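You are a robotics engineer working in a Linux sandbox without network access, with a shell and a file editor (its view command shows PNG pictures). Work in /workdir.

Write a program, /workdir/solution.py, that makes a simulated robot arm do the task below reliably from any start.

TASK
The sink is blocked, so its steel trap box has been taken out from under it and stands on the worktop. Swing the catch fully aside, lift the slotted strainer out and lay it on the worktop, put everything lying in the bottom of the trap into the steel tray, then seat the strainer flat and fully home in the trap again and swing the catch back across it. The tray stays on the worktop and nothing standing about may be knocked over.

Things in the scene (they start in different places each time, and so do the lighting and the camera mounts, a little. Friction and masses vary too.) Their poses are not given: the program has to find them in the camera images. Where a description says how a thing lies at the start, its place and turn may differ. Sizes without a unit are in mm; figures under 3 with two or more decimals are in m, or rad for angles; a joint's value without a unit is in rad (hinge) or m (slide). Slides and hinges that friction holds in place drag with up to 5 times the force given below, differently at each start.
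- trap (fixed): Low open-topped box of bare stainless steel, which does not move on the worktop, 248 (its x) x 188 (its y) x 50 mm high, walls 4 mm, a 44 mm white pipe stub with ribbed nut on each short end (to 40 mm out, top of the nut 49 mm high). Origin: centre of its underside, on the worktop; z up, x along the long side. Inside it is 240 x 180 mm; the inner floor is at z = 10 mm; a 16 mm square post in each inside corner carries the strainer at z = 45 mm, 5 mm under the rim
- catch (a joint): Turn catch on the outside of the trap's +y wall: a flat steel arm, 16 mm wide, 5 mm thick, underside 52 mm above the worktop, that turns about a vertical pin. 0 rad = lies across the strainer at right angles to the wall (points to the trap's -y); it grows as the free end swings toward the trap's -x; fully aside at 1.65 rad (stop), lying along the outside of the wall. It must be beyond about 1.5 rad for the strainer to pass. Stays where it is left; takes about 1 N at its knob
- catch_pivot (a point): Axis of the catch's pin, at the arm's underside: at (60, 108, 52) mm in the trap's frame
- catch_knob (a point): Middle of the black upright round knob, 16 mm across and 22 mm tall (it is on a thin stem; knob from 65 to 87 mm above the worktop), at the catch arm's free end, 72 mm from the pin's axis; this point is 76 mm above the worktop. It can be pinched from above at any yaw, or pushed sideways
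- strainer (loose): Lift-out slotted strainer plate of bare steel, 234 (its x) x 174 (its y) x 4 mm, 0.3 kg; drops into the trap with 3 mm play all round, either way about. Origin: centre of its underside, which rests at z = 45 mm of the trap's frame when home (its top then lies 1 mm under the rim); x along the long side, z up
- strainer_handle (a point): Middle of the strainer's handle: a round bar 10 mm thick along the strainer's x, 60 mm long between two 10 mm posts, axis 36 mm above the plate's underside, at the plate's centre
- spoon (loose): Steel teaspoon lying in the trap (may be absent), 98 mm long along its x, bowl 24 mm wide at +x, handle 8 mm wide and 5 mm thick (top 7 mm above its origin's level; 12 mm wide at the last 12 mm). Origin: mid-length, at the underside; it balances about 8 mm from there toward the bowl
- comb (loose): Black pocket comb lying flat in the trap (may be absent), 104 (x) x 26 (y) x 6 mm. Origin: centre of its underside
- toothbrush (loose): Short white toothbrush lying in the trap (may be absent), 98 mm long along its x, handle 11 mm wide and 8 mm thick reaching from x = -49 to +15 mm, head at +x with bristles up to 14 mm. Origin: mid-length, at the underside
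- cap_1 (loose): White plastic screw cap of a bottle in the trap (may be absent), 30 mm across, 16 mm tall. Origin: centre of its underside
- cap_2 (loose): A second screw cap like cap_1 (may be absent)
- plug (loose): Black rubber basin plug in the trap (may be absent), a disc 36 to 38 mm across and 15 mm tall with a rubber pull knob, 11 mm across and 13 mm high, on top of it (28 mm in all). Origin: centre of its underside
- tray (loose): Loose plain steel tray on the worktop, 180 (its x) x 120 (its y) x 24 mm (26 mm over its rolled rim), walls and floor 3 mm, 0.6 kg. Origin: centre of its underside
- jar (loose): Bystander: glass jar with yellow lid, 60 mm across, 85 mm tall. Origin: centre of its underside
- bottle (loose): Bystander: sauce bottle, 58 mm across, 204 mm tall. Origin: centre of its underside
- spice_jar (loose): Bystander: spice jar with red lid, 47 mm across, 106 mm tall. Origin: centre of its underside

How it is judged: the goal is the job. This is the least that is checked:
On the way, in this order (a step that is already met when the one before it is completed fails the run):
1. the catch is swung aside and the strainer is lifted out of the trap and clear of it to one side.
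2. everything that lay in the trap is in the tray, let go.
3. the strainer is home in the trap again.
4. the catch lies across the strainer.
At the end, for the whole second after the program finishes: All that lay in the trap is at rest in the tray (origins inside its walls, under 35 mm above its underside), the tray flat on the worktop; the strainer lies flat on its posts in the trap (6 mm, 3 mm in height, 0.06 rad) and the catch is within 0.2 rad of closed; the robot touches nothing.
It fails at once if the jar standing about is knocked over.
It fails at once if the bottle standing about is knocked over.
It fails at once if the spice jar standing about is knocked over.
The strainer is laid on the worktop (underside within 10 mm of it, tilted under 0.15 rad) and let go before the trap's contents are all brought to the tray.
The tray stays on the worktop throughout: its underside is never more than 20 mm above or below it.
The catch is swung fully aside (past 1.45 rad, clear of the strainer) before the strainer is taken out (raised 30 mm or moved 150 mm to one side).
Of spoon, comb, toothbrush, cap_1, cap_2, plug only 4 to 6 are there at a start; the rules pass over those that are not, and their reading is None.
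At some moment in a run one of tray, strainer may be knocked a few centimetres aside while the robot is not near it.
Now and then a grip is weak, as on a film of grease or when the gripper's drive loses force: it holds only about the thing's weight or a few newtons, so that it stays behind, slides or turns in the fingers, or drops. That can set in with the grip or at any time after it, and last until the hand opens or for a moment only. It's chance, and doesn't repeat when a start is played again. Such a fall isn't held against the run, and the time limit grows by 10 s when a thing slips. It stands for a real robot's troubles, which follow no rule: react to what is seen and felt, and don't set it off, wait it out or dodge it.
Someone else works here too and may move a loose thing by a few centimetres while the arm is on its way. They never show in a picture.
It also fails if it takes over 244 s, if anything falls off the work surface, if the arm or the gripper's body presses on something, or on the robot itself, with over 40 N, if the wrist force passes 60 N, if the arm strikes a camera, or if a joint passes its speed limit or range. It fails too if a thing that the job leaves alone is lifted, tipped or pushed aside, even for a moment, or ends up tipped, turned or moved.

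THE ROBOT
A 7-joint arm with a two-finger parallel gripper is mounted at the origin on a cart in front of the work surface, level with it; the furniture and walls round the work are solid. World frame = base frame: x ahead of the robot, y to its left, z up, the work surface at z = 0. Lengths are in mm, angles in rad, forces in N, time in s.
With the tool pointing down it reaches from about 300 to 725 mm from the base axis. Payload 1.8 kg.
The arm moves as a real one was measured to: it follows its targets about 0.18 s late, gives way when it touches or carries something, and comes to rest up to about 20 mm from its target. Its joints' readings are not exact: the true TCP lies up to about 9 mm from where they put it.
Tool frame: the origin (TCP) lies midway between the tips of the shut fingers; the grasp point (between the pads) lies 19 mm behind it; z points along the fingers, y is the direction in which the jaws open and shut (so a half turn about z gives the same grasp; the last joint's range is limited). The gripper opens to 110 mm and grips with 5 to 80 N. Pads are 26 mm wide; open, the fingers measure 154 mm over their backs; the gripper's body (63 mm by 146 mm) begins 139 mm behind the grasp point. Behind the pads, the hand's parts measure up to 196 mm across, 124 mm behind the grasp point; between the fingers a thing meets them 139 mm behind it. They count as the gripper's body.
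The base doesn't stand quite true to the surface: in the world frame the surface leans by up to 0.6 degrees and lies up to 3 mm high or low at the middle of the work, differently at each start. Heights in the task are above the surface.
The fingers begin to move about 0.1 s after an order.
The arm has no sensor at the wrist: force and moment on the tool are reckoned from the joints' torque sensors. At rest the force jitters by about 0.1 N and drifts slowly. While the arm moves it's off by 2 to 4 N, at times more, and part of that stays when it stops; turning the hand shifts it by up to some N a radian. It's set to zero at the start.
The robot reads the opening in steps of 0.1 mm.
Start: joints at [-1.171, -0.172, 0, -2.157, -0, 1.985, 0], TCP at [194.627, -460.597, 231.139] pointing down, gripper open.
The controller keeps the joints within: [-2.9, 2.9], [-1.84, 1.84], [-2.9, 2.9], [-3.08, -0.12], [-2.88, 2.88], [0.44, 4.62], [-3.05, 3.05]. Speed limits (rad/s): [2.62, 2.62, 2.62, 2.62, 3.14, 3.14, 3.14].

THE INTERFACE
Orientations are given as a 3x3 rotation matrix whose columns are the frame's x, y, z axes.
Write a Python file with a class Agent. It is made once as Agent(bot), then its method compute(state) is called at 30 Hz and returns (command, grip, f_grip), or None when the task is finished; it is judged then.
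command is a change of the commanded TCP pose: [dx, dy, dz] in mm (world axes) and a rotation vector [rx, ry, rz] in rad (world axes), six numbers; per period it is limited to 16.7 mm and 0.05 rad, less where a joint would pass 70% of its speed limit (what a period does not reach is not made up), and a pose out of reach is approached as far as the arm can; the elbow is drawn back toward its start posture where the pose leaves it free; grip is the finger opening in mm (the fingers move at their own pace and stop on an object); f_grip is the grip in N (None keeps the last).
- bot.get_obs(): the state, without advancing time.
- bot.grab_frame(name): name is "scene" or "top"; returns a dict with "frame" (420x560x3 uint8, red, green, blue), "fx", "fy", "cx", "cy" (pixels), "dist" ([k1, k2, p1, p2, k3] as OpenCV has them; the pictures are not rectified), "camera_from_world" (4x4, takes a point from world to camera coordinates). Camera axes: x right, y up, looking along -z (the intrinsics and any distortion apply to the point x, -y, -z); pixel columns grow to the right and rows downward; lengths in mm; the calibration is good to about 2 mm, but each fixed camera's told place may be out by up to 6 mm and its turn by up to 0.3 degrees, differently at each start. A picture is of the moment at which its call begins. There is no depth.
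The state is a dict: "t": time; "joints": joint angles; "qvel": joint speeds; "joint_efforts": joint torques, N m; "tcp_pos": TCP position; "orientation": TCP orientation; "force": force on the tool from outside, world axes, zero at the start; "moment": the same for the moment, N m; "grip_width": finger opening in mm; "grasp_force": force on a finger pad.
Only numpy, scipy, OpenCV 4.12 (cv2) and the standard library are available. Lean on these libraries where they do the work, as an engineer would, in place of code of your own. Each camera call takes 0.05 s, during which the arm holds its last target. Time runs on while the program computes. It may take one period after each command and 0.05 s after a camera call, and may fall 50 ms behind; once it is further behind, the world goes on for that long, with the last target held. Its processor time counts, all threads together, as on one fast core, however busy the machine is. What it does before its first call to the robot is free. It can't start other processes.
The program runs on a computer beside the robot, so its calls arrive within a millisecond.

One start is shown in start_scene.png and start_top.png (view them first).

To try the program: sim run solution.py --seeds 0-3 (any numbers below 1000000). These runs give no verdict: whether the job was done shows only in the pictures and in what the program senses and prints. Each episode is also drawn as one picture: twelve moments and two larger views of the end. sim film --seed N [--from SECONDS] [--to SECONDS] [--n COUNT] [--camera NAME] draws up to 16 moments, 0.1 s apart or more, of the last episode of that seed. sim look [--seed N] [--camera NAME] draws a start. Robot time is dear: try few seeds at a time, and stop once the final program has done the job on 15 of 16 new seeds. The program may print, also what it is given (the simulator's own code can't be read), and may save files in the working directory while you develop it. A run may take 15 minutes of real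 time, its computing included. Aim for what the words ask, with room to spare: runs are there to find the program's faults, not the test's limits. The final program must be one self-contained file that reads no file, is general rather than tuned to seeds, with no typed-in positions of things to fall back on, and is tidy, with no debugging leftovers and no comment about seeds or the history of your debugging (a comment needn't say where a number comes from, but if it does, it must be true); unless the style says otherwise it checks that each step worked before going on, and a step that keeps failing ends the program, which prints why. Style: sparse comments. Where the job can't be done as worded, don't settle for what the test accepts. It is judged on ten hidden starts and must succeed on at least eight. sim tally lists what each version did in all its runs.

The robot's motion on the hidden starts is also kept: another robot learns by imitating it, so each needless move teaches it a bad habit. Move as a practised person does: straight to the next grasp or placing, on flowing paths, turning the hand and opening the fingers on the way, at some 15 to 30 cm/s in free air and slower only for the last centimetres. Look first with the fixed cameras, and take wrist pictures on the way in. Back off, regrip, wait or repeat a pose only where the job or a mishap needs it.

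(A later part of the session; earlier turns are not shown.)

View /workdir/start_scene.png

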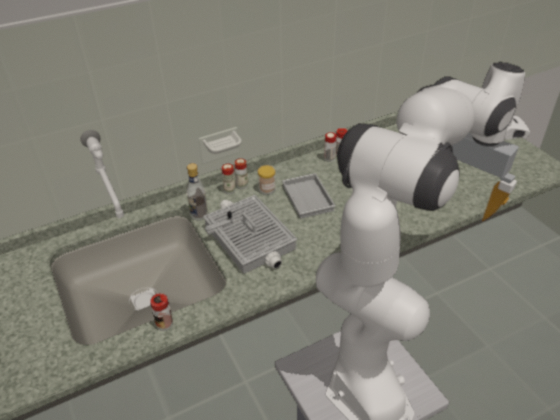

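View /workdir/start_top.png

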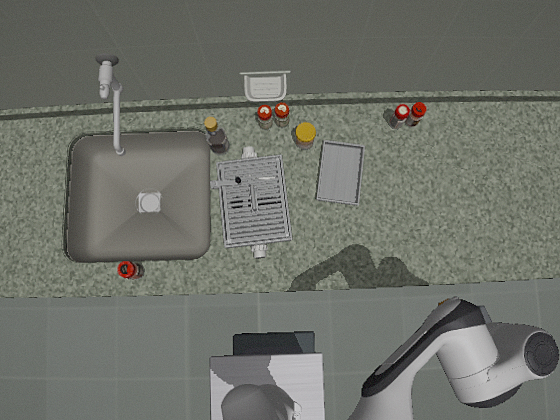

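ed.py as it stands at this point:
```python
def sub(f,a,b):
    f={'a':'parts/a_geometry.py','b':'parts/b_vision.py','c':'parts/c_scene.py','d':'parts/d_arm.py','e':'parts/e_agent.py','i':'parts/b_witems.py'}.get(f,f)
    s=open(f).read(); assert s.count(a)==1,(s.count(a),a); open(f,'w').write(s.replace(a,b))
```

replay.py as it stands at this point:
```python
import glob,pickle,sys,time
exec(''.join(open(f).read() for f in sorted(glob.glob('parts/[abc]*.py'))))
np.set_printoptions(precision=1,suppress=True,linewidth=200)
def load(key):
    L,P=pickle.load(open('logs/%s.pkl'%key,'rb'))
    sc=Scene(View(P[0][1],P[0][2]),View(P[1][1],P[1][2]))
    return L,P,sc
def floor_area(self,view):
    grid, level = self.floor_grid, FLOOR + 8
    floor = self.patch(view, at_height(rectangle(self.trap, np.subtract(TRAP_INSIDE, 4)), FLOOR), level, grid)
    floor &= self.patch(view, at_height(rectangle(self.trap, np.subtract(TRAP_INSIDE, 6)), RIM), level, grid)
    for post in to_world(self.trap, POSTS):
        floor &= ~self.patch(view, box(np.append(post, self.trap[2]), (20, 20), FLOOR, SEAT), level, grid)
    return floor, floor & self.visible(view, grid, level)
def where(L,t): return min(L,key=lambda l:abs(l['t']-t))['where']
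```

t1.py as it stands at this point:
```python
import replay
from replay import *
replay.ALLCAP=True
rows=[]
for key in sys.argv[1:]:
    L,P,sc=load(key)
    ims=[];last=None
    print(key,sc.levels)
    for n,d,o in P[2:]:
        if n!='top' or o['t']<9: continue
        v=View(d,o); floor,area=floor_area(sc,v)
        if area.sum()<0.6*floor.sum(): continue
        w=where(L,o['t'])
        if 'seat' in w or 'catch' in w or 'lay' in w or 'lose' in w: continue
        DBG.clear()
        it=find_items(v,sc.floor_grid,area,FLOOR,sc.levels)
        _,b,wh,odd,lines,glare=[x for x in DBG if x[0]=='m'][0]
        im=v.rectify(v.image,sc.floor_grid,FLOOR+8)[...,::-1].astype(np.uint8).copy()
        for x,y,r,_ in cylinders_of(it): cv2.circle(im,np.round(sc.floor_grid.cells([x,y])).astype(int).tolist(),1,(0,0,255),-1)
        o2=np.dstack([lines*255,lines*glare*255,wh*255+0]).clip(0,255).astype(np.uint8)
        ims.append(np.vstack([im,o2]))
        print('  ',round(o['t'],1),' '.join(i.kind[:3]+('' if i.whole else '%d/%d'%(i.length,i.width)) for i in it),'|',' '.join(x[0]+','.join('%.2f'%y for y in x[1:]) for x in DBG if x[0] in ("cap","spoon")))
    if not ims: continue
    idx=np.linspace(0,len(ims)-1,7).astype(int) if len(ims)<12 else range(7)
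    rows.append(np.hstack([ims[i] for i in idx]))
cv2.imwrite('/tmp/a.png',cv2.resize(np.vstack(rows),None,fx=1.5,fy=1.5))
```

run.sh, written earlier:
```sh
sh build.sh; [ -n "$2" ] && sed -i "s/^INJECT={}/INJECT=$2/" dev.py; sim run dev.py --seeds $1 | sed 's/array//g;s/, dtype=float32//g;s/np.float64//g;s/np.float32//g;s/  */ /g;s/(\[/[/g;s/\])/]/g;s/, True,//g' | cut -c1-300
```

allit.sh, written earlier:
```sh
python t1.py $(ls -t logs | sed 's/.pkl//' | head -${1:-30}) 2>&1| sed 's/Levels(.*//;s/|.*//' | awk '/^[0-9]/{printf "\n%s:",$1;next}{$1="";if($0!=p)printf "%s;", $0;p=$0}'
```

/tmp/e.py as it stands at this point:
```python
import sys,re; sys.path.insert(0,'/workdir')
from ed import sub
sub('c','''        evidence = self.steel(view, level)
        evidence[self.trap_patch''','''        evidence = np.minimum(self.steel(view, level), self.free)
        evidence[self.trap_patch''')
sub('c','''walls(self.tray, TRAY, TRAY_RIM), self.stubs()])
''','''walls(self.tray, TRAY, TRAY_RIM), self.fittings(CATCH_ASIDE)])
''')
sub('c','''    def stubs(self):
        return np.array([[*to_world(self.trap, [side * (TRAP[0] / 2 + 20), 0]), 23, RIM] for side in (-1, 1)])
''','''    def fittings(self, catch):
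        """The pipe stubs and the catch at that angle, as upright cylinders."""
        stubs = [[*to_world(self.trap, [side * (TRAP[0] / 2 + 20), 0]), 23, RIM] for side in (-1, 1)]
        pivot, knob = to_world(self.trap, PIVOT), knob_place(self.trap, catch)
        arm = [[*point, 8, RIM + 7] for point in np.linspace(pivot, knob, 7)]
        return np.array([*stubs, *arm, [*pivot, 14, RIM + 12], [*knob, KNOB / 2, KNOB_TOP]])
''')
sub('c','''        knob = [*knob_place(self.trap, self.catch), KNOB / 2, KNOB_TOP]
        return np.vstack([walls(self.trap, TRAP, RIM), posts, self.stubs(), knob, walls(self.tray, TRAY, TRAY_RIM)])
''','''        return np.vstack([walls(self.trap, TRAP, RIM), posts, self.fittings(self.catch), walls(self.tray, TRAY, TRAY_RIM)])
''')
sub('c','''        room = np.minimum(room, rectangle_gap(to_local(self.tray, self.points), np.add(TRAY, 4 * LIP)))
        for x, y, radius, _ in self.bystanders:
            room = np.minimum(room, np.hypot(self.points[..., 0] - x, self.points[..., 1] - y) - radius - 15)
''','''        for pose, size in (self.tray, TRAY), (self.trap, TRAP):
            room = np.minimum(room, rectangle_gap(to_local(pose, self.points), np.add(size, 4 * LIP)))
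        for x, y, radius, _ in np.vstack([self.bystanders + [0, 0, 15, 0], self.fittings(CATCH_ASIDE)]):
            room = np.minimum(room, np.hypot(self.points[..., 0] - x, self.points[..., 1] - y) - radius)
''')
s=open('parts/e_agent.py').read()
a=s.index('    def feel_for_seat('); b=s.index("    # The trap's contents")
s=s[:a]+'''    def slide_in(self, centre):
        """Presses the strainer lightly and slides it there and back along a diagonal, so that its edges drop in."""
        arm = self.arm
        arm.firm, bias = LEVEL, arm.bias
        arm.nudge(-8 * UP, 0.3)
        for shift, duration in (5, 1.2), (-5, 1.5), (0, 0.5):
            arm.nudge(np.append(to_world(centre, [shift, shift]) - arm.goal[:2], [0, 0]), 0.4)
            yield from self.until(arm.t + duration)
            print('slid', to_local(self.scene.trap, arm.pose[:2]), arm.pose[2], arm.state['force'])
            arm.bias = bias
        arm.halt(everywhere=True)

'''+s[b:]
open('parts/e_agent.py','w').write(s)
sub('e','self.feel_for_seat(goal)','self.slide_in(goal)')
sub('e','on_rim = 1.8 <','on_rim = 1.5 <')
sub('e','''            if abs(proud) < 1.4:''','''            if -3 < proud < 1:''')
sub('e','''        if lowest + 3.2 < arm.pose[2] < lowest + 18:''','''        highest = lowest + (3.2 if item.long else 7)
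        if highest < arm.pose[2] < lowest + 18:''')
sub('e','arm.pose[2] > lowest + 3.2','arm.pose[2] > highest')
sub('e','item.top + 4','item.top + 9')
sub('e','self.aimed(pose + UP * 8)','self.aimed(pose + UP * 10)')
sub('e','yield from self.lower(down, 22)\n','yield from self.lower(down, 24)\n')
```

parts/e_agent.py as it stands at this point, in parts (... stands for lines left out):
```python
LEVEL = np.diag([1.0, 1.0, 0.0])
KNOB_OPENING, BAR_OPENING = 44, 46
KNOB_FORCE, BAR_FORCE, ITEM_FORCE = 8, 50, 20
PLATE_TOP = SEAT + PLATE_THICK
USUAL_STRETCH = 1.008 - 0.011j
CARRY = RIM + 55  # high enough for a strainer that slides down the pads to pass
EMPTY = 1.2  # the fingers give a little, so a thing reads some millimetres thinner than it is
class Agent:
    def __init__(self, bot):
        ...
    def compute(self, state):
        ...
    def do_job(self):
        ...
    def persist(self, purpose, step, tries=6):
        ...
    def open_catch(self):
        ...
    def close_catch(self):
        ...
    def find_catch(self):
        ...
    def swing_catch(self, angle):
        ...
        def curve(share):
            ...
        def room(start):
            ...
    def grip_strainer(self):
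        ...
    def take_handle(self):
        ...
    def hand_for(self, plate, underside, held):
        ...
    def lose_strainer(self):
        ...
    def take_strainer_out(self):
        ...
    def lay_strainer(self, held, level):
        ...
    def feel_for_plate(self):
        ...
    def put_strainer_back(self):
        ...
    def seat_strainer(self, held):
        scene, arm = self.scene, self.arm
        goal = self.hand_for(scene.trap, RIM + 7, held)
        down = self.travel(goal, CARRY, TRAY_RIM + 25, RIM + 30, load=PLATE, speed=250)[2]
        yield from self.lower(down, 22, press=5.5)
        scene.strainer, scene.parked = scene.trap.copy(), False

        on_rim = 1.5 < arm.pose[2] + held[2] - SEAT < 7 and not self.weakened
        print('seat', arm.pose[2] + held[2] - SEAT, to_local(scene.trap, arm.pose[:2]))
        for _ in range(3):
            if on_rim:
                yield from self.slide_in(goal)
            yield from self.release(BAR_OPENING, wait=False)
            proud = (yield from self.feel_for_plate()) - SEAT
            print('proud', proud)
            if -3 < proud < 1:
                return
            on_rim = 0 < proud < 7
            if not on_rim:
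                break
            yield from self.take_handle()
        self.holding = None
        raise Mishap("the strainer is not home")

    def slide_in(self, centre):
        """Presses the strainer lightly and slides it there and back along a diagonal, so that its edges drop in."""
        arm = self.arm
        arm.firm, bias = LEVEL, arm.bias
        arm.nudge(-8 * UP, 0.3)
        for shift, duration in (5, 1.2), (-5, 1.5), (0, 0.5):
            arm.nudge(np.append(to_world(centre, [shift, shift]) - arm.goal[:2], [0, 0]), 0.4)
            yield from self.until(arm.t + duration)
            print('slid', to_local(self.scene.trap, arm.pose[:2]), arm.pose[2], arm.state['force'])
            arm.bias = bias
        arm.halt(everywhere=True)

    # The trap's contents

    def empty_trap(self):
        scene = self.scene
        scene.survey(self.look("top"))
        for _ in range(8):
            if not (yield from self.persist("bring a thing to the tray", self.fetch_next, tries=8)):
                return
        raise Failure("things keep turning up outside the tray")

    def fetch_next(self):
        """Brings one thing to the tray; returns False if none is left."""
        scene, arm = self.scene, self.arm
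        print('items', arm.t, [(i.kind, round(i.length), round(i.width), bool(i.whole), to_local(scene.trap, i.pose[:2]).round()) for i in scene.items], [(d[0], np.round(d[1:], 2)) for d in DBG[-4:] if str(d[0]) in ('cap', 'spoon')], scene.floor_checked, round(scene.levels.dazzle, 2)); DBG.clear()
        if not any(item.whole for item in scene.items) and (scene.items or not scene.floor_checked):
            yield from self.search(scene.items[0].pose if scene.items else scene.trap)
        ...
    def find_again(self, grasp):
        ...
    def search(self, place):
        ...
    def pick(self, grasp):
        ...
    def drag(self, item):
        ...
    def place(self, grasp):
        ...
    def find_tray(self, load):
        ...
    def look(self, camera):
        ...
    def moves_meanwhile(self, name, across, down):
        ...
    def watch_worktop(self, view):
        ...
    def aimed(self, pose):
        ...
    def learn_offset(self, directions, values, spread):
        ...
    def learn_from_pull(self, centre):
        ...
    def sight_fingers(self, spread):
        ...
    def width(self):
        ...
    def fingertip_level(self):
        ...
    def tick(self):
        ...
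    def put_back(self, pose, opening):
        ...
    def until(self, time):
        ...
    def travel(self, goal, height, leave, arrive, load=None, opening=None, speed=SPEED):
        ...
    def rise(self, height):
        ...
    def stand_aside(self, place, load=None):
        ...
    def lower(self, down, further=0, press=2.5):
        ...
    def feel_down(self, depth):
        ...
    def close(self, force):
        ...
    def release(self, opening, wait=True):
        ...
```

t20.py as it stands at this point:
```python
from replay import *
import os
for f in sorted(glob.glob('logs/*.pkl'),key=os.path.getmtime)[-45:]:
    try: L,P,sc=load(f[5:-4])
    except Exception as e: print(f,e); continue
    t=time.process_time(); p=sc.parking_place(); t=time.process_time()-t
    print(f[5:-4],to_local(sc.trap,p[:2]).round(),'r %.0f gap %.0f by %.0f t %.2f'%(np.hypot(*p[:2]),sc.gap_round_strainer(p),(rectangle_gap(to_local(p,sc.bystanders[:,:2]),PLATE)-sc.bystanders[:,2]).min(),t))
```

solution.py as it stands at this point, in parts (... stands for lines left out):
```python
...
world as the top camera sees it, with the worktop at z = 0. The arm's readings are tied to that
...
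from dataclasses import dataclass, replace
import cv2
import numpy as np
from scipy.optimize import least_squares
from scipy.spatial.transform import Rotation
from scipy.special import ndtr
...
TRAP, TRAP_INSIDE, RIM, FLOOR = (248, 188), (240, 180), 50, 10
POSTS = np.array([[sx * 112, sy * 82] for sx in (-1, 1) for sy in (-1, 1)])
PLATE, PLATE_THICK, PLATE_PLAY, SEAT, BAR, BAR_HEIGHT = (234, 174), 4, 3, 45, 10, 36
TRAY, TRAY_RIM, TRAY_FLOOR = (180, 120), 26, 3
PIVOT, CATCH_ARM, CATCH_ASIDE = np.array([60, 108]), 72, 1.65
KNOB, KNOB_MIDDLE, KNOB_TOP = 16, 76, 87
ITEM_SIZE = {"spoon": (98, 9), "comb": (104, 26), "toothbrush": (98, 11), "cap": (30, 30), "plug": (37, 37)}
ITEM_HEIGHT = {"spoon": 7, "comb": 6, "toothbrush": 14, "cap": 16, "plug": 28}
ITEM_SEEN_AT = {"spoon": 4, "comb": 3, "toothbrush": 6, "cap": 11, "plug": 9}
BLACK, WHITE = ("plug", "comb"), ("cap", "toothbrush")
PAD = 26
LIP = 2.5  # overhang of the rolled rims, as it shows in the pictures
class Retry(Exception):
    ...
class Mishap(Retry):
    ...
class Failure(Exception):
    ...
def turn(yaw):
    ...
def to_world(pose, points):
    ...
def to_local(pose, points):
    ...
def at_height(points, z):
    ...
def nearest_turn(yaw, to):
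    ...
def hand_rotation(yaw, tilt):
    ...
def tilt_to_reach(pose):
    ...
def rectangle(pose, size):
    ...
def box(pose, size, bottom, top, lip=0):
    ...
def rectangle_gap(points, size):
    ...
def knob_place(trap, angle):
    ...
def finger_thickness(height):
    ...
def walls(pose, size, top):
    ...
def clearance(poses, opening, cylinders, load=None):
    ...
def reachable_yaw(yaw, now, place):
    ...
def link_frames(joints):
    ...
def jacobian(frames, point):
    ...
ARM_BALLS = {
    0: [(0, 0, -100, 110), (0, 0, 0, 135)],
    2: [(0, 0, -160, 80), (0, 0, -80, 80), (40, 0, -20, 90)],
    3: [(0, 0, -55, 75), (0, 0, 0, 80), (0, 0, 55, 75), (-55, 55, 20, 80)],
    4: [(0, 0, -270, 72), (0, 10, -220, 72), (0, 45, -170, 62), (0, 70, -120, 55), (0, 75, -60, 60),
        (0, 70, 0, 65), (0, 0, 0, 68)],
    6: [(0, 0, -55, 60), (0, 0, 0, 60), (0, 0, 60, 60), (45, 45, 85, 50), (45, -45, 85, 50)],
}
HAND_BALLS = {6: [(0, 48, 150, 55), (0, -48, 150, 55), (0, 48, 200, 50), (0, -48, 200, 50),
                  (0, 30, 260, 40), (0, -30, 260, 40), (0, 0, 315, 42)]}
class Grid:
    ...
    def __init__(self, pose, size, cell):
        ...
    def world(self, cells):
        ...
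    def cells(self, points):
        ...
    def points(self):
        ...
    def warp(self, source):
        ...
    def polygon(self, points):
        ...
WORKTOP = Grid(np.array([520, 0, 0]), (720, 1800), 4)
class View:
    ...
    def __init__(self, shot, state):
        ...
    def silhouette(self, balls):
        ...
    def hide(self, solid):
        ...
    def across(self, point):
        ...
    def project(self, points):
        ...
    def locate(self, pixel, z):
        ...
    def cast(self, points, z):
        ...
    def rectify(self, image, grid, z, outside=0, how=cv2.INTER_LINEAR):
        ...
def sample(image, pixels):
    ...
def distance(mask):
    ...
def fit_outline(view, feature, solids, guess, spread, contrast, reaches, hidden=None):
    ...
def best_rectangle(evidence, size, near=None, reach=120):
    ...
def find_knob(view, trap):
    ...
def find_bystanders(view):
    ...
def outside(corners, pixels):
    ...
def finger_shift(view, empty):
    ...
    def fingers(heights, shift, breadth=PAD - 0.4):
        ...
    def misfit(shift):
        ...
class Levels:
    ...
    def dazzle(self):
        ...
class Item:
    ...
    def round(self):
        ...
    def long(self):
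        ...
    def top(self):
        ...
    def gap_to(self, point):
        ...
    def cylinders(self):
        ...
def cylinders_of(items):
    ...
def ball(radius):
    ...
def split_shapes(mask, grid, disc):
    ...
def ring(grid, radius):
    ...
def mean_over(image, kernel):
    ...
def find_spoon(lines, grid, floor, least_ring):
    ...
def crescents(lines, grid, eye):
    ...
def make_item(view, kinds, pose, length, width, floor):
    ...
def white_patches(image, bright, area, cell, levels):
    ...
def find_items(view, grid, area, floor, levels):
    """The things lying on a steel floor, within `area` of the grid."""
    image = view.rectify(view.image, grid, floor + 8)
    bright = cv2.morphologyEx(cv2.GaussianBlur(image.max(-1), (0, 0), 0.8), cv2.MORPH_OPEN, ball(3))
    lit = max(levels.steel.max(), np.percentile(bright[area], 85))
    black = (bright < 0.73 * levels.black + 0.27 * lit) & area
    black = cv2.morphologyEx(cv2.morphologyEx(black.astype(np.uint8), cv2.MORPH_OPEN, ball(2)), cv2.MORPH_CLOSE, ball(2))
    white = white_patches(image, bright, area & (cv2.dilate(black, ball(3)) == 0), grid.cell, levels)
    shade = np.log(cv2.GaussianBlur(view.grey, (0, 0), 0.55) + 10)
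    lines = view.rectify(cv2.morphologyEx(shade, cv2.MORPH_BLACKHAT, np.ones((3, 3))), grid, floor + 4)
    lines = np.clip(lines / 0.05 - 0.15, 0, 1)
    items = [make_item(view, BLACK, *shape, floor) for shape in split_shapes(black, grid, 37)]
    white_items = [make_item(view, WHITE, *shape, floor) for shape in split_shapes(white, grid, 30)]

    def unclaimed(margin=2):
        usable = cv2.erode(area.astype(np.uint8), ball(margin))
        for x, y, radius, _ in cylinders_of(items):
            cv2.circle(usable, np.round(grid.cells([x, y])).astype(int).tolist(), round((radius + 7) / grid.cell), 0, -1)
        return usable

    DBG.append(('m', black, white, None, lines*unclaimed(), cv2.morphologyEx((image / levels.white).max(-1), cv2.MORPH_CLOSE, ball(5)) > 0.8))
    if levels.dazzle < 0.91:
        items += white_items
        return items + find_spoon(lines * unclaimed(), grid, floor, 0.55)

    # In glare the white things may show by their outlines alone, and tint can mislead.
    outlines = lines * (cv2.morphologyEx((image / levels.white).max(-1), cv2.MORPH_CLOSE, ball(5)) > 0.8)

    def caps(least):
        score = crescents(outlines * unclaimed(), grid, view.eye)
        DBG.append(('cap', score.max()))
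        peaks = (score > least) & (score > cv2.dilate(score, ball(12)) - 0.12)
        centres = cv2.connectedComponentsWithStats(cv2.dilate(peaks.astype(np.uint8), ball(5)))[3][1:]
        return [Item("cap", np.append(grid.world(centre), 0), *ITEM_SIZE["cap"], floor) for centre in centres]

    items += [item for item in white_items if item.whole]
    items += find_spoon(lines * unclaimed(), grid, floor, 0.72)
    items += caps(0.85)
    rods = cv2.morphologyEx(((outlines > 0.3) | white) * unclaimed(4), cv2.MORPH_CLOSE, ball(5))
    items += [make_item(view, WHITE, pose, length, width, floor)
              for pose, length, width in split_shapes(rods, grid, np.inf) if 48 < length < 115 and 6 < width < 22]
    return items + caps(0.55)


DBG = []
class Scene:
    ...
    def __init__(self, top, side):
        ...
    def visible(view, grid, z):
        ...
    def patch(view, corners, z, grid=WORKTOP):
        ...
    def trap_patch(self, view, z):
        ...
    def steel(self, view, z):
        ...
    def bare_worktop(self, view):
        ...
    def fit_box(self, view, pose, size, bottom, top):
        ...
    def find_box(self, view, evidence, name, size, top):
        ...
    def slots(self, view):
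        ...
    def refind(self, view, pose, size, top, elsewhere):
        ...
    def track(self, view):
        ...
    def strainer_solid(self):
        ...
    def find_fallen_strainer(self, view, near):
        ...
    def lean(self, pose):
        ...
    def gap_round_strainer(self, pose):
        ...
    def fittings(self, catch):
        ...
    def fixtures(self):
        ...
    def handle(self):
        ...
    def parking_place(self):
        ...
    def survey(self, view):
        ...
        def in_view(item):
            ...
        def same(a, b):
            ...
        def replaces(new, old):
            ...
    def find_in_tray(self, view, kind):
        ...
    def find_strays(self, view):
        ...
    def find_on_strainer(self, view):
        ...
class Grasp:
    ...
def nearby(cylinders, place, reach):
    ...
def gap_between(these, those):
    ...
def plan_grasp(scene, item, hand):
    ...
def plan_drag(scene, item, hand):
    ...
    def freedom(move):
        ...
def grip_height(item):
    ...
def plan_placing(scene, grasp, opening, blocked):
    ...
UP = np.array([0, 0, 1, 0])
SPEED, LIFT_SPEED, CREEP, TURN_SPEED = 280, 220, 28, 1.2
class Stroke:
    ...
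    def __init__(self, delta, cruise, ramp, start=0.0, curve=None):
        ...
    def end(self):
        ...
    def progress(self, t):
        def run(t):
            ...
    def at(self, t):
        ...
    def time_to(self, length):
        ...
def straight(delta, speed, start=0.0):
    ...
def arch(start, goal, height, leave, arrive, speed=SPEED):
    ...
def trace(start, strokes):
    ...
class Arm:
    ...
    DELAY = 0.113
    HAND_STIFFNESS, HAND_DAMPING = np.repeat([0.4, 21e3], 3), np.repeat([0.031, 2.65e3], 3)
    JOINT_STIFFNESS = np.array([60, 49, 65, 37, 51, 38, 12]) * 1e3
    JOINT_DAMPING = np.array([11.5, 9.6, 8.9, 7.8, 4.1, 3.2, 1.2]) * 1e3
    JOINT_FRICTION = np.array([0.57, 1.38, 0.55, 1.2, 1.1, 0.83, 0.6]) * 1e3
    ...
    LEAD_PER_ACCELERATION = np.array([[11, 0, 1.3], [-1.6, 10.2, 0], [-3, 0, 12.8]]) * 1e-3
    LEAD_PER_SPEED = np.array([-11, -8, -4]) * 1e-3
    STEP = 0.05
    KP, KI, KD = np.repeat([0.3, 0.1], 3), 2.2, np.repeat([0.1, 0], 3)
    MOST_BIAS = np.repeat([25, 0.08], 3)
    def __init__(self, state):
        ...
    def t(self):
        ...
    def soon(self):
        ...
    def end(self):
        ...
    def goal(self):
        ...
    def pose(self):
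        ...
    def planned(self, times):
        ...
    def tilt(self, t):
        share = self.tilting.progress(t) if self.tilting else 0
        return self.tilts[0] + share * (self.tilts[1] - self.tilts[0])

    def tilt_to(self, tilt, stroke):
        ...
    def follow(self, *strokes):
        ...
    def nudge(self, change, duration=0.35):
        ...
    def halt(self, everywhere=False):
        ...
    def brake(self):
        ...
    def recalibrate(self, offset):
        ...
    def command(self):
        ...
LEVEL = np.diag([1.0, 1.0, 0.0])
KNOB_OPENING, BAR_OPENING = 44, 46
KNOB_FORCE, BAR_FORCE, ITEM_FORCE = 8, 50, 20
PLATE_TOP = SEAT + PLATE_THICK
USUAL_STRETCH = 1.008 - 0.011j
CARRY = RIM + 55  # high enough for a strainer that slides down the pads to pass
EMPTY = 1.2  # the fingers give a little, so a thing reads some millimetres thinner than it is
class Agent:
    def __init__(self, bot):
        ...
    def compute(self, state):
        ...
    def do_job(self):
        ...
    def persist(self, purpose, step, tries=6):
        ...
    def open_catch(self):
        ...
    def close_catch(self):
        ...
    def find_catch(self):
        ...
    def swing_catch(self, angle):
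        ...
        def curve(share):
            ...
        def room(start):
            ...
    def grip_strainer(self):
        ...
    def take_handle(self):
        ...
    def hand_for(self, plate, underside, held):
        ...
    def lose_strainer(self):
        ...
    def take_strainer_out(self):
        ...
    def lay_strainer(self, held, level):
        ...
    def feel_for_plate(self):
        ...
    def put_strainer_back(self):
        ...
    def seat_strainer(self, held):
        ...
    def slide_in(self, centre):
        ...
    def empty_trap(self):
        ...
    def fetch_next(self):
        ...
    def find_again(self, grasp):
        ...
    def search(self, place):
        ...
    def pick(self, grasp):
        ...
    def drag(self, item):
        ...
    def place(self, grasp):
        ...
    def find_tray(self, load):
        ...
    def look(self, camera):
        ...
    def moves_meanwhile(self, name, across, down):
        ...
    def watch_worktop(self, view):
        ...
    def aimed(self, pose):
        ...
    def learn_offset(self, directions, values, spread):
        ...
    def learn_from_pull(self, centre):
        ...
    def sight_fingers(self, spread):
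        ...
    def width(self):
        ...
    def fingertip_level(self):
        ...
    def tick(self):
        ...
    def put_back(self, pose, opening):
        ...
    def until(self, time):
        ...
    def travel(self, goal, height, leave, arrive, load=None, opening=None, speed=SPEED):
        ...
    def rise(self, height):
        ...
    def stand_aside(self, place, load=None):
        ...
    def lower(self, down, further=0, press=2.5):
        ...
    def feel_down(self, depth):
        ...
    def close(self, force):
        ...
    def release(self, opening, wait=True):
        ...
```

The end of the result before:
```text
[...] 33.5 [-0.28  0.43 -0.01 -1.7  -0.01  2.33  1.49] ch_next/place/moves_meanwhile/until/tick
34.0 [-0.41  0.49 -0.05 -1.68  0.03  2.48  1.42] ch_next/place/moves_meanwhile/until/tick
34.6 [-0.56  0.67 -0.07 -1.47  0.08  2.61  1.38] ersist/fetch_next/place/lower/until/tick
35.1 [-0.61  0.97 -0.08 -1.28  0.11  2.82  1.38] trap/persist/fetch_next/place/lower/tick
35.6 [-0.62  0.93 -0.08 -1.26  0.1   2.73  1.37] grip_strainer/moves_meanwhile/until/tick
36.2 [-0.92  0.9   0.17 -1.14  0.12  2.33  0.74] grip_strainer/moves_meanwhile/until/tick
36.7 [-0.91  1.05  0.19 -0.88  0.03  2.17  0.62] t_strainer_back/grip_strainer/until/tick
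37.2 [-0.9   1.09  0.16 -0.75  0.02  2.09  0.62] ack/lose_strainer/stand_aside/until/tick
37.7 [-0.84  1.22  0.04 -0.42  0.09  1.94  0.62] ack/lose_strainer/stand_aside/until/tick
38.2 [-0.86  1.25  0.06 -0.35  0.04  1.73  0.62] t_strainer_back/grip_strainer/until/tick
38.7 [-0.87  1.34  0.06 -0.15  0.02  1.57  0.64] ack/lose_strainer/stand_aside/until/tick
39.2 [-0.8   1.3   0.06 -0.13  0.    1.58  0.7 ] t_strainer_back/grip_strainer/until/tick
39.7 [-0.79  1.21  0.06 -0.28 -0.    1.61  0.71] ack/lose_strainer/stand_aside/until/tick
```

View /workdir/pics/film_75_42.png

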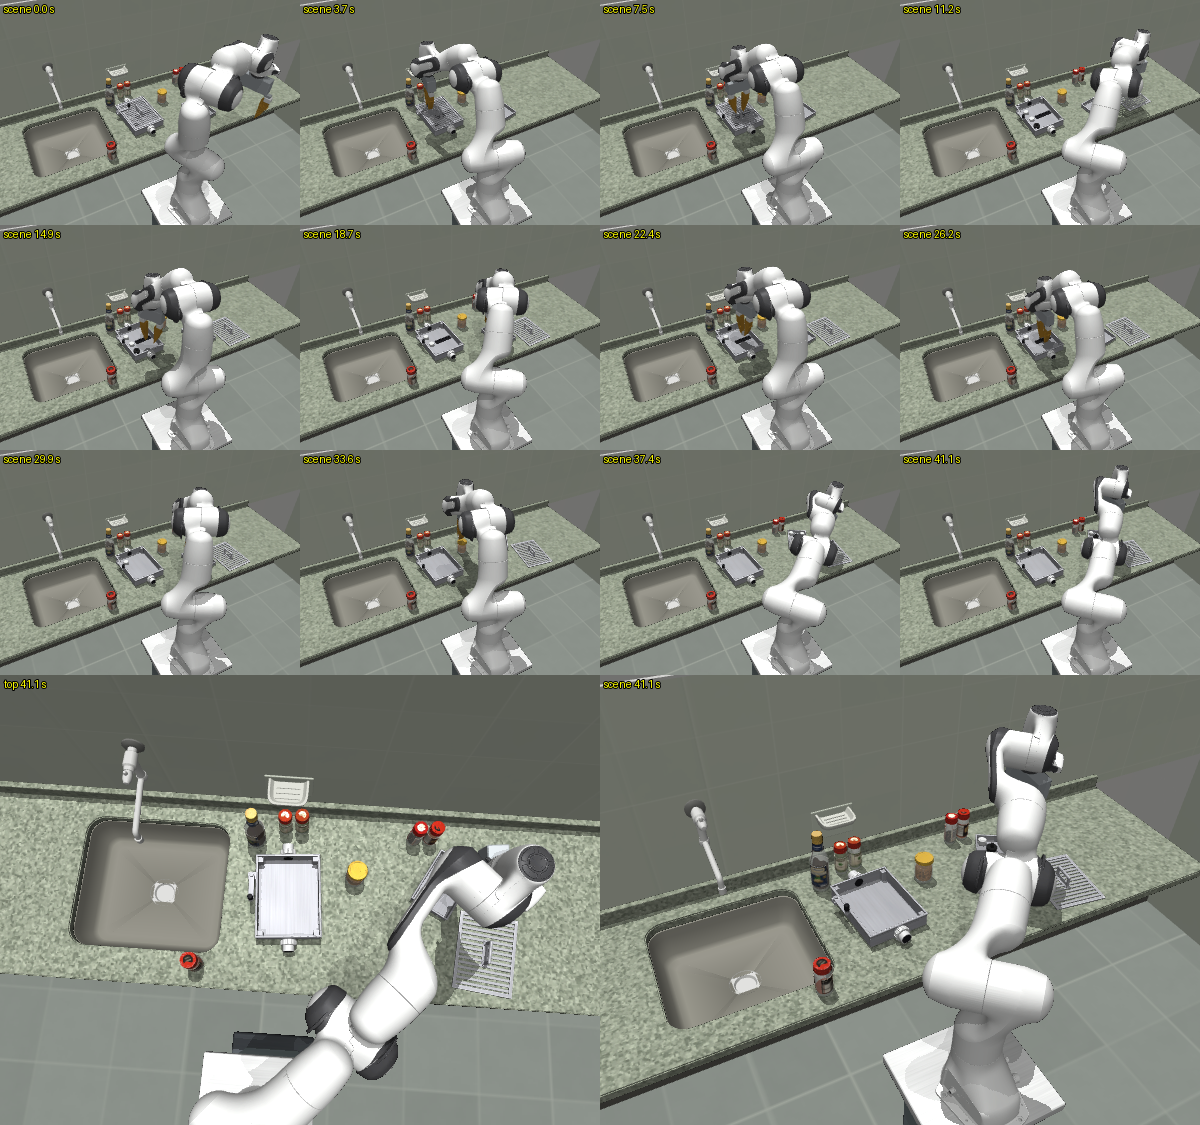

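```bash
cd /workdir && cat > /tmp/e.py <<'E'
import sys,re; sys.path.insert(0,'/workdir')
from ed import sub
sub('d','''        share = self.tilting.progress(t) if self.tilting else 0
        return self.tilts[0] + share * (self.tilts[1] - self.tilts[0])
''','''        """The tilt about the hand's axes; it changes evenly in the world while the hand turns."""
        if not self.tilting:
            return self.tilts[1]
        share, change = self.tilting.progress(t), self.tilting.delta[3]
        return (1 - share) * turn(-share * change) @ self.tilts[0] + share * turn((1 - share) * change) @ self.tilts[1]
''')
sub('e','''            arm.halt(everywhere=True)
            raise Mishap("the hand was held up")''','''            arm.halt(everywhere=True)
            settled = arm.t + 0.7
            while arm.t < settled:
                yield
            raise Mishap("the hand was held up")''')
s=open('parts/e_agent.py').read()
a=s.index('        on_rim = 1.5 <'); b=s.index("    # The trap's contents")
s=s[:a]+'''        on_rim = 1.5 < arm.pose[2] + held[2] - SEAT < 7 and not self.weakened
        print('seat', arm.pose[2] + held[2] - SEAT, to_local(scene.trap, arm.pose[:2]))
        for reach in 4.5, 4.5, 6.5:
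            if on_rim:
                yield from self.slide_in(self.hand_for(scene.trap, SEAT, held), reach)
            yield from self.release(BAR_OPENING, wait=False)
            if arm.tilts[1].any():
                yield from self.stand_upright()
                held = held * [1, 0, 1]
            proud = (yield from self.feel_for_plate()) - SEAT
            print('proud', proud)
            if -3 < proud < 1:
                return
            on_rim = 0 < proud < 7
            if not on_rim:
                break
            yield from self.take_handle()
        self.holding = None
        raise Mishap("the strainer is not home")

    def slide_in(self, centre, reach):
        """Presses the strainer lightly and slides it there and back along a diagonal, so that its edges drop in."""
        arm = self.arm
        arm.firm, bias, level = LEVEL, arm.bias, arm.pose[2] - 8
        for way in -1, 1:
            arm.nudge(UP * (level - arm.goal[2]), 0.3)
            arm.follow(straight(np.append(to_world(centre, [way * 11, way * 11]) - arm.goal[:2], [0, 0]), 14))
            while arm.t < arm.end and (way * to_local(centre, arm.pose[:2])).max() < reach - 1:
                yield from self.tick()
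            print('slid', to_local(self.scene.trap, arm.pose[:2]), arm.pose[2], arm.state['force'])
            arm.halt(everywhere=True)
            arm.bias = bias

    def stand_upright(self):
        stroke = Stroke(4 * UP, 0.25, 0.25, 0.15)
        self.arm.follow(stroke)
        self.arm.tilt_to(np.zeros(2), stroke)
        yield from self.until(stroke.end - 0.3)

'''+s[b:]
open('parts/e_agent.py','w').write(s)
E
python3 /tmp/e.py; cat > t21.py <<'E'
from replay import *
import os
for f in sorted(glob.glob('logs/*.pkl'),key=os.path.getmtime):
    try: L,P,sc=load(f[5:-4])
    except Exception as e: continue
    out={}
    for n,d,o in P[2:]:
        if n!='top' or o['t']<9: continue
        w=where(L,o['t'])
        if 'seat' in w or 'catch' in w or 'lay' in w or 'lose' in w or 'take_str' in w: continue
        v=View(d,o); floor,area=floor_area(sc,v); g=sc.floor_grid
        if area.sum()<0.15*floor.sum(): continue
        image=v.rectify(v.image,g,FLOOR+8)
        bright = cv2.morphologyEx(cv2.GaussianBlur(image.max(-1), (0, 0), 0.8), cv2.MORPH_OPEN, ball(3))
        lit = max(sc.levels.steel.max(), np.percentile(bright[area], 85))
        rel=(bright-sc.levels.black)/(lit-sc.levels.black)
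        black=(rel<0.27)&area
        black = cv2.morphologyEx(cv2.morphologyEx(black.astype(np.uint8), cv2.MORPH_OPEN, ball(2)), cv2.MORPH_CLOSE, ball(2))
        n,lab=cv2.connectedComponents(black)
        for k in range(1,n):
            m=lab==k
            if m.sum()>130: out.setdefault(round(float(np.percentile(rel[m],25)),1),[]).append(int(m.sum()))
    print(f[5:-4],round(float(sc.levels.black)),{k:len(v) for k,v in sorted(out.items())})
E
python3 t21.py
```

```text
192971 40 {-0.1: 2, 0.0: 2}
188910 58 {-0.1: 2, 0.0: 2}
190869 39 {-0.1: 1, -0.0: 1}
192479 30 {-0.1: 2, -0.0: 2}
191857 39 {-0.1: 1, -0.0: 6}
195166 27 {0.0: 5}
190734 33 {0.0: 2}
192640 49 {-0.1: 1, -0.0: 7}
191548 29 {}
197806 58 {-0.1: 4}
189518 59 {-0.1: 11}
190789 60 {0.0: 4}
198313 67 {-0.0: 9}
195273 37 {-0.0: 4}
189697 53 {0.1: 6, 0.2: 1}
192665 80 {-0.1: 1, 0.0: 5}
195658 61 {-0.1: 3, -0.0: 8}
194932 33 {0.0: 6}
188634 43 {-0.0: 18}
192418 49 {-0.1: 4, -0.0: 7}
190071 72 {-0.0: 6}
190605 37 {-0.0: 7}
192749 61 {}
191631 69 {-0.0: 5}
195037 61 {}
199849 33 {-0.0: 8}
195696 55 {-0.1: 1, 0.0: 10}
196630 58 {-0.1: 3, 0.0: 2, 0.1: 5, 0.2: 1}
193741 44 {-0.2: 1, -0.1: 3, -0.0: 4}
191627 47 {-0.0: 9}
198421 75 {-0.1: 3, -0.0: 3, 0.1: 1, 0.2: 4}
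192989 61 {-0.3: 1, -0.2: 3, -0.0: 2}
193873 91 {-0.3: 2, -0.2: 2, -0.1: 1, -0.0: 1}
```

```bash
cd /workdir && python3 t1.py 198421 192989 189697 196630 | cut -c1-90
```

View /tmp/a.png

```text
198421 Levels(black=np.float32(75.49414), steel=array([181. , 182.7, 188.3], dtype=float32
   17.6 com69/22 cap cap | spoon0.65,1.01 cap1.00 cap0.15
   18.6 com cap cap | spoon0.62,1.00 cap1.00 cap0.10
   24.0 com cap | spoon0.64,0.89 cap1.00 cap0.11
   28.0 cap | spoon0.66,0.85 cap1.00 cap0.13
   29.0 cap | spoon0.65,0.86 cap0.99 cap0.10
   34.1  | cap0.10 cap0.10
   35.1  | cap0.09 cap0.09
   35.8  | cap0.13 cap0.13
192989 Levels(black=np.float32(60.59375), steel=array([174.7, 170.8, 172.8], dtype=float32
   16.9 plu plu com80/27 cap cap | 
   21.0 plu cap | 
   21.9 com cap | 
   26.7 plu plu com49/27 | 
   30.4 too73/26 | 
   31.4  | 
   38.0  | 
   38.5  | 
   40.2  | 
   42.0  | 
189697 Levels(black=np.float32(53.208008), steel=array([178.8, 177.6, 179.2], dtype=float3
   18.0 com spo cap | spoon0.97,1.99 cap0.99 cap0.18
   23.3 com spo | spoon0.98,2.02 cap0.17 cap0.17
   33.4 com | cap0.14 cap0.14
   38.7 com | cap0.21 cap0.21
   44.3  | cap0.02 cap0.02
   44.9  | cap0.02 cap0.02
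   46.4  | cap0.03 cap0.03
196630 Levels(black=np.float32(58.128906), steel=array([177. , 181.2, 181.8], dtype=float3
   15.0 com71/22 cap too72/10 | 
   15.9 com cap too | 
   20.7 com cap | 
   21.7 com cap | 
   24.8 com | 
   25.7 com | 
   27.0 com | 
   27.9 com | 
   32.5  | 
   33.4  | 
   34.0  | 
   35.1  | 
   36.2  |
```

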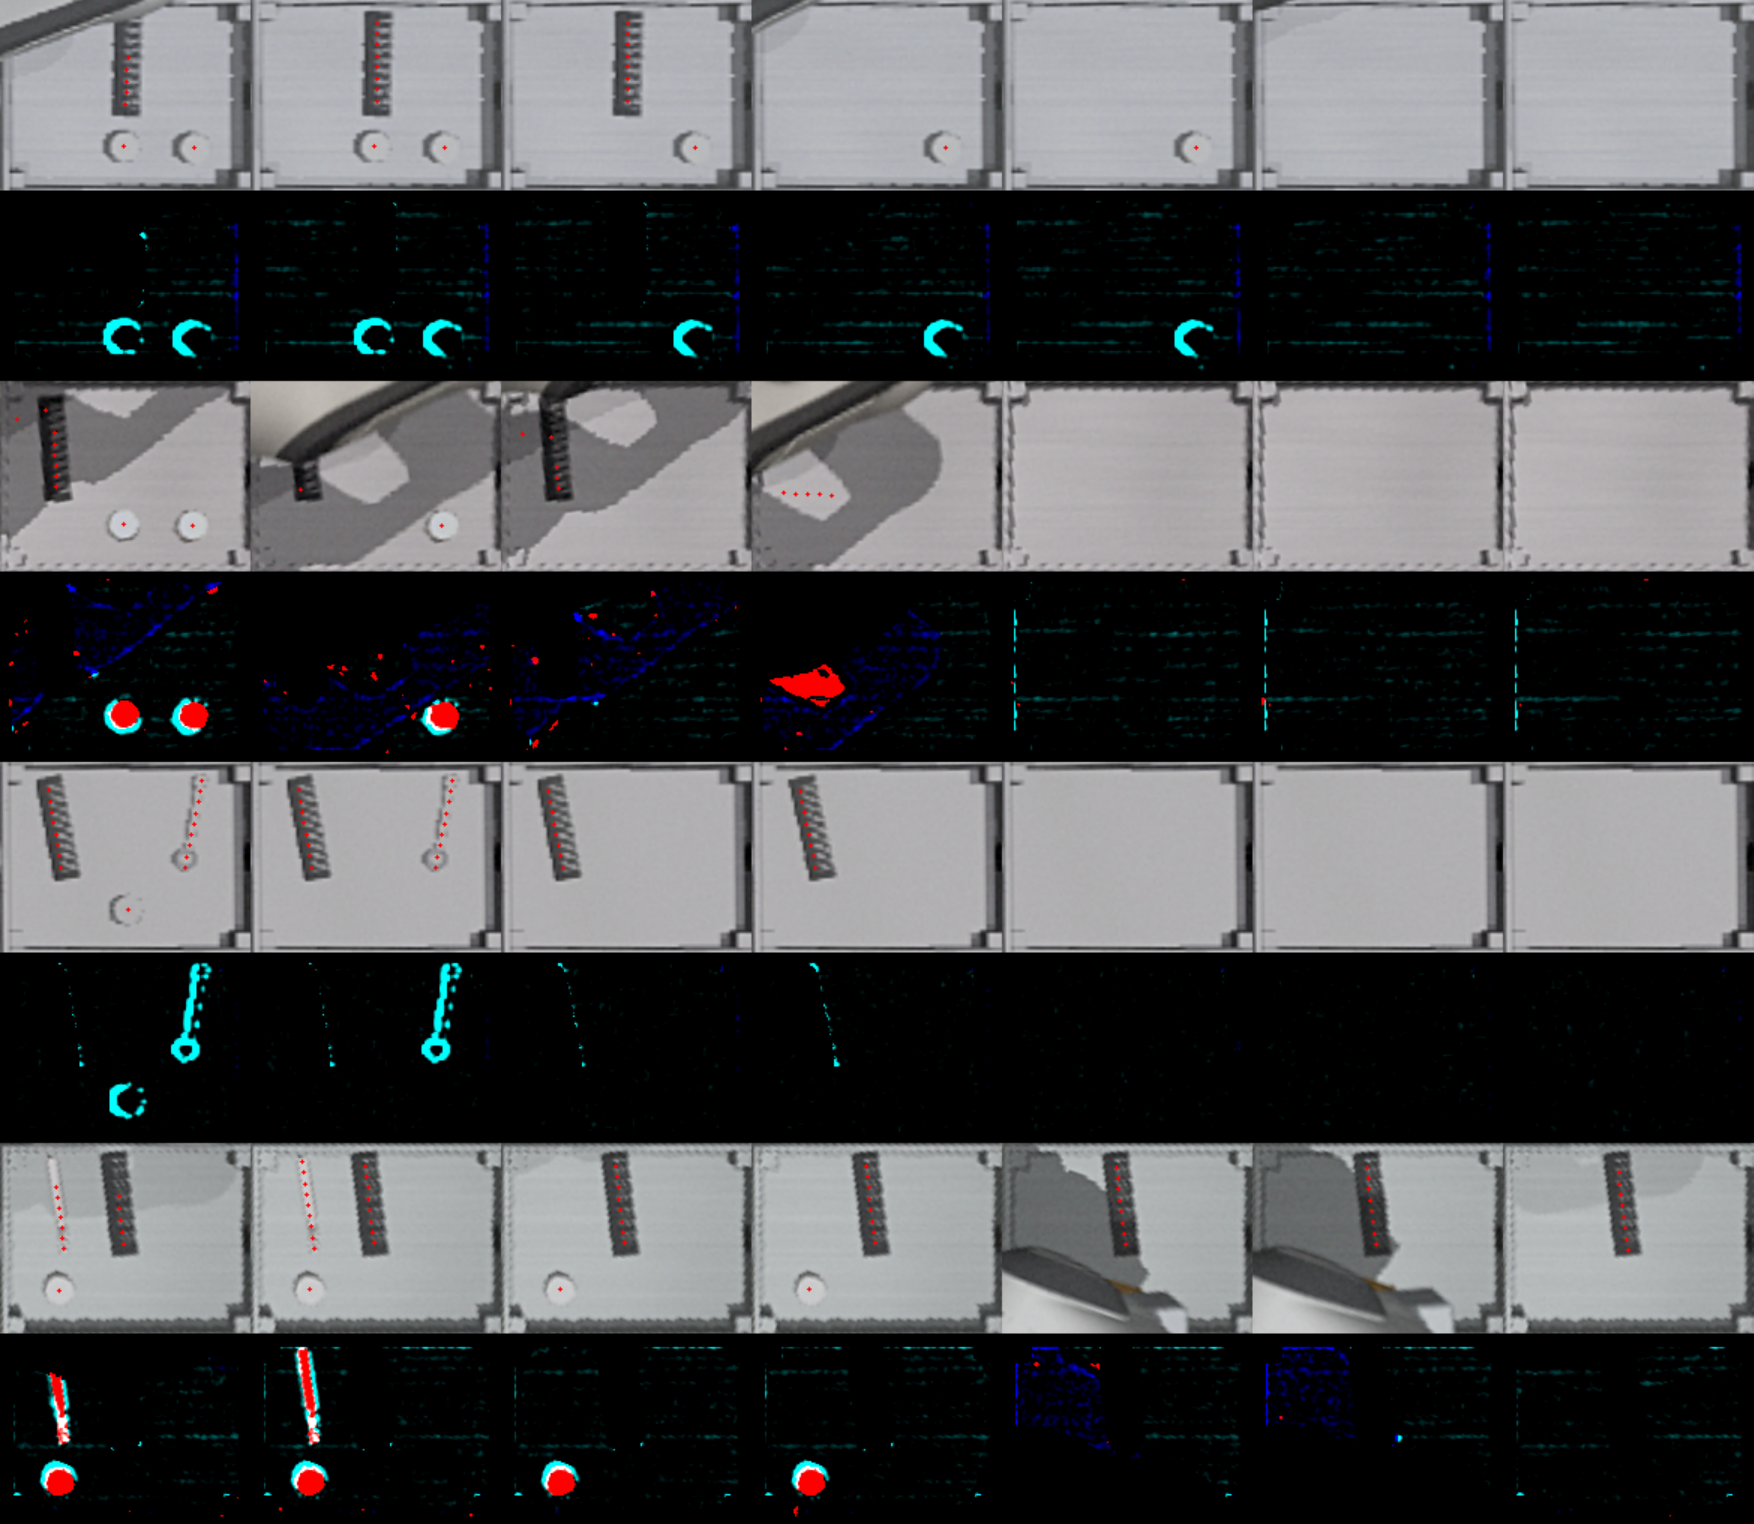

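```bash
cd /workdir && sh allit.sh 40 > /tmp/before.txt; cat > /tmp/e.py <<'E'
import sys,re; sys.path.insert(0,'/workdir')
from ed import sub
sub('i','''    black = (bright < 0.73 * levels.black + 0.27 * lit) & area
''','''    around = cv2.morphologyEx(bright, cv2.MORPH_CLOSE, np.ones((31, 31)))
    black = (bright < np.minimum(0.73 * levels.black + 0.27 * lit, 0.78 * around)) & area
''')
sub('i','''    white_items = [make_item(view, WHITE, *shape, floor) for shape in split_shapes(white, grid, 30)]
''','''    white_items = [make_item(view, WHITE, pose, length, width, floor)
                   for pose, length, width in split_shapes(white, grid, 30) if length <= 48 or width < 22]
''')
E
python3 /tmp/e.py;  sh allit.sh 40 > /tmp/after.txt; diff /tmp/before.txt /tmp/after.txt
cat >> devtail.py <<'E'
FORCE_SLIDE=False
if FORCE_SLIDE:
    _fp=_A.feel_for_plate; _k=[]
    def _f(s):
        r=yield from _fp(s)
        if abs(r-SEAT)<3 and not _k:
            _k.append(1); print('first proud',r-SEAT)
            yield from s.take_handle(); s.arm.nudge(UP*-1.5)
            yield from s.slide_in(np.array([*s.scene.trap[:2],0,s.arm.goal[3]]),20)
            yield from s.release(BAR_OPENING,wait=False)
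            r=yield from _fp(s)
        return r
    _A.feel_for_plate=_f
E
sed -i 's/^FORCE_SLIDE=False/FORCE_SLIDE=True/' devtail.py;  sh run.sh 41,42,44,45 | grep -v '^ width\|^ placed\|^ knob\|^ touch\|^ stretch\|^ items\|^ grasp\|^ down'; sed -i 's/^FORCE_SLIDE=True/FORCE_SLIDE=False/' devtail.py
```

```text
3c3
< 192989: plu plu com80/27 cap cap; plu cap; com cap; plu plu com49/27; too73/26;;
---
> 192989: com cap cap; plu cap; com cap; plu plu com49/27;;
14c14
< 190071: com83/22 spo cap too; com69/21 cap too; com spo cap too; com spo cap; com cap; cap;;
---
> 190071: com83/22 spo cap too; com50/21 cap too cap; com spo cap too; com spo cap; com cap; cap;;
seed 41: ran (62.0 s, 0.32 s of it while the program computed)
 peaks (forces smoothed over 0.04 s; joint_speed as a share of its limit): {'wrist_N': 14.8, 'joint_speed': 0.49}; upsets: ['tray was moved 15 mm at 1.8 s']
 printed:
 bar 6.063000000000001 [-1.89 -0. -5.65] [ 9.12 -6.35 5.64 0. ] [0. 0.]
 tray moved [ 592.65 -262.86 0.6 ] True
 laid 5.195212045763796
 15.7 s, while trying to bring a thing to the tray: the grip was weak
 bar 2.8200000000000003 [-1.7 -0. -5.3] [ 9.12 -6.35 5.64 0. ] [0. 0.]
 44.9 s, while trying to seat the strainer: the grip was weak
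 bar 2.9610000000000003 [ 0.75 -0. -5.52] [ 9.12 -6.35 5.64 0. ] [0. 0.]
 seat -1.3579941357154155 [-0.08 -0.46]
 first proud -0.646594018323114
 slid [-6.21 -1.92] 52.62509182143174 [3.14 6.06 0.22]
 slid [0.54 5.09] 52.727032192784975 [-11.71 -10.21 5.52]
 proud -0.852835948667618
 log 193873
seed 42: ran (61.76 s, 0.19 s of it while the program computed)
 peaks (forces smoothed over 0.04 s; joint_speed as a share of its limit): {'wrist_N': 13.17, 'joint_speed': 0.47}; upsets: ['tray knocked at 29.8 s']
 printed:
 bar 6.063000000000001 [-1.14 -0. -6.2 ] [ 4.76 -0.24 6.81 0. ] [0. 0.]
 10.3 s, while trying to lay the strainer on the worktop: the grip was weak
 bar 2.9610000000000003 [-0.43 -0. -5.32] [ 4.76 -0.24 6.81 0. ] [0. 0.]
 laid -2.5146766795825144
 strainer moved [ 483.38 -643.39 -0.12] True
 tray moved [ 699.7 -525.34 -0.59] True
 31.3 s, while trying to bring a thing to the tray: the grip was weak
 bar 2.9610000000000003 [-3.18 3.81 -9.29] [ 4.76 -0.24 6.81 0. ] [-0.14 -0.13]
 seat -0.43759358033206297 [ 3.6 -4.55]
 first proud -1.0297396046788663
 slid [-1.96 -3.68] 54.48531919896588 [ 9.24 9.08 -2.16]
 slid [4.88 3.66] 54.03233732175616 [-7.49 -9.15 3.54]
 proud -0.6325083397647688
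 log 198421
seed 44: ran (49.88 s, 0.25 s of it while the program computed)
 peaks (forces smoothed over 0.04 s; joint_speed as a share of its limit): {'wrist_N': 21.02, 'joint_speed': 0.58}
 printed:
 bar 6.063000000000001 [-1.52 -0. -4.86] [-1.09 -3.25 2.6 0. ] [0. 0.]
 laid 4.664554452887437
 strainer moved [ 490.84 -557.04 -0.01] True
 bar 6.063000000000001 [-0.42 -0. -5.16] [-1.09 -3.25 2.6 0. ] [0. 0.]
 seat -0.22942292156199784 [ 1.05 -0.66]
 first proud -0.10022974481669422
 slid [-10.51 -4.23] 50.5731196120035 [-3.39 6.45 1.64]
 slid [-3.43 2.85] 50.649565625909624 [-19.22 -13.31 8.08]
 proud -0.6020482072853355
 log 193759
seed 45: ran (64.72 s, 0.33 s of it while the program computed)
 peaks (forces smoothed over 0.04 s; joint_speed as a share of its limit): {'wrist_N': 9.83, 'joint_speed': 0.56}; upsets: ['tray knocked at 39.4 s']
 printed:
 bar 6.063000000000001 [-1.38 -0. -6.32] [-1.25 1.1 5.77 0. ] [0. 0.]
 9.2 s, while trying to lay the strainer on the worktop: the grip was weak
 bar 2.9610000000000003 [-1.09 -0. -5.11] [-1.25 1.1 5.77 0. ] [0. 0.]
 laid 1.1285477085786821
 strainer moved [ 474.17 -610.62 -0.07] True
 strainer moved [ 455.29 -678.59 -0.31] True
 tray moved [ 553.4 -500.11 1.32] True
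 fallen [ 474.18 -610.59 -0.07] [ 455.29 -678.59 -0.31] True
 43.6 s, while trying to seat the strainer: the strainer's handle was missed
 bar 2.9610000000000003 [ -5.42 3.69 -10.64] [-1.25 1.1 5.77 0. ] [-0.14 -0.18]
 seat 0.6390621903867029 [ 4.87 -4.66]
 first proud 1.6417694006511567
 slid [-1.42 -9.72] 62.85099119047098 [ 5.61 4.5 -0.32]
 slid [7. 4.05] 55.012391379617114 [-5.88 -6.19 1.42]
 proud -0.7300190986789303
 log 194684
seed 41 drawn, picture: /workdir/pics/film_79_41.png
seed 42 drawn, picture: /workdir/pics/film_79_42.png
seed 44 drawn, picture: /workdir/pics/film_79_44.png
seed 45 drawn, picture: /workdir/pics/film_79_45.png
4 run
```

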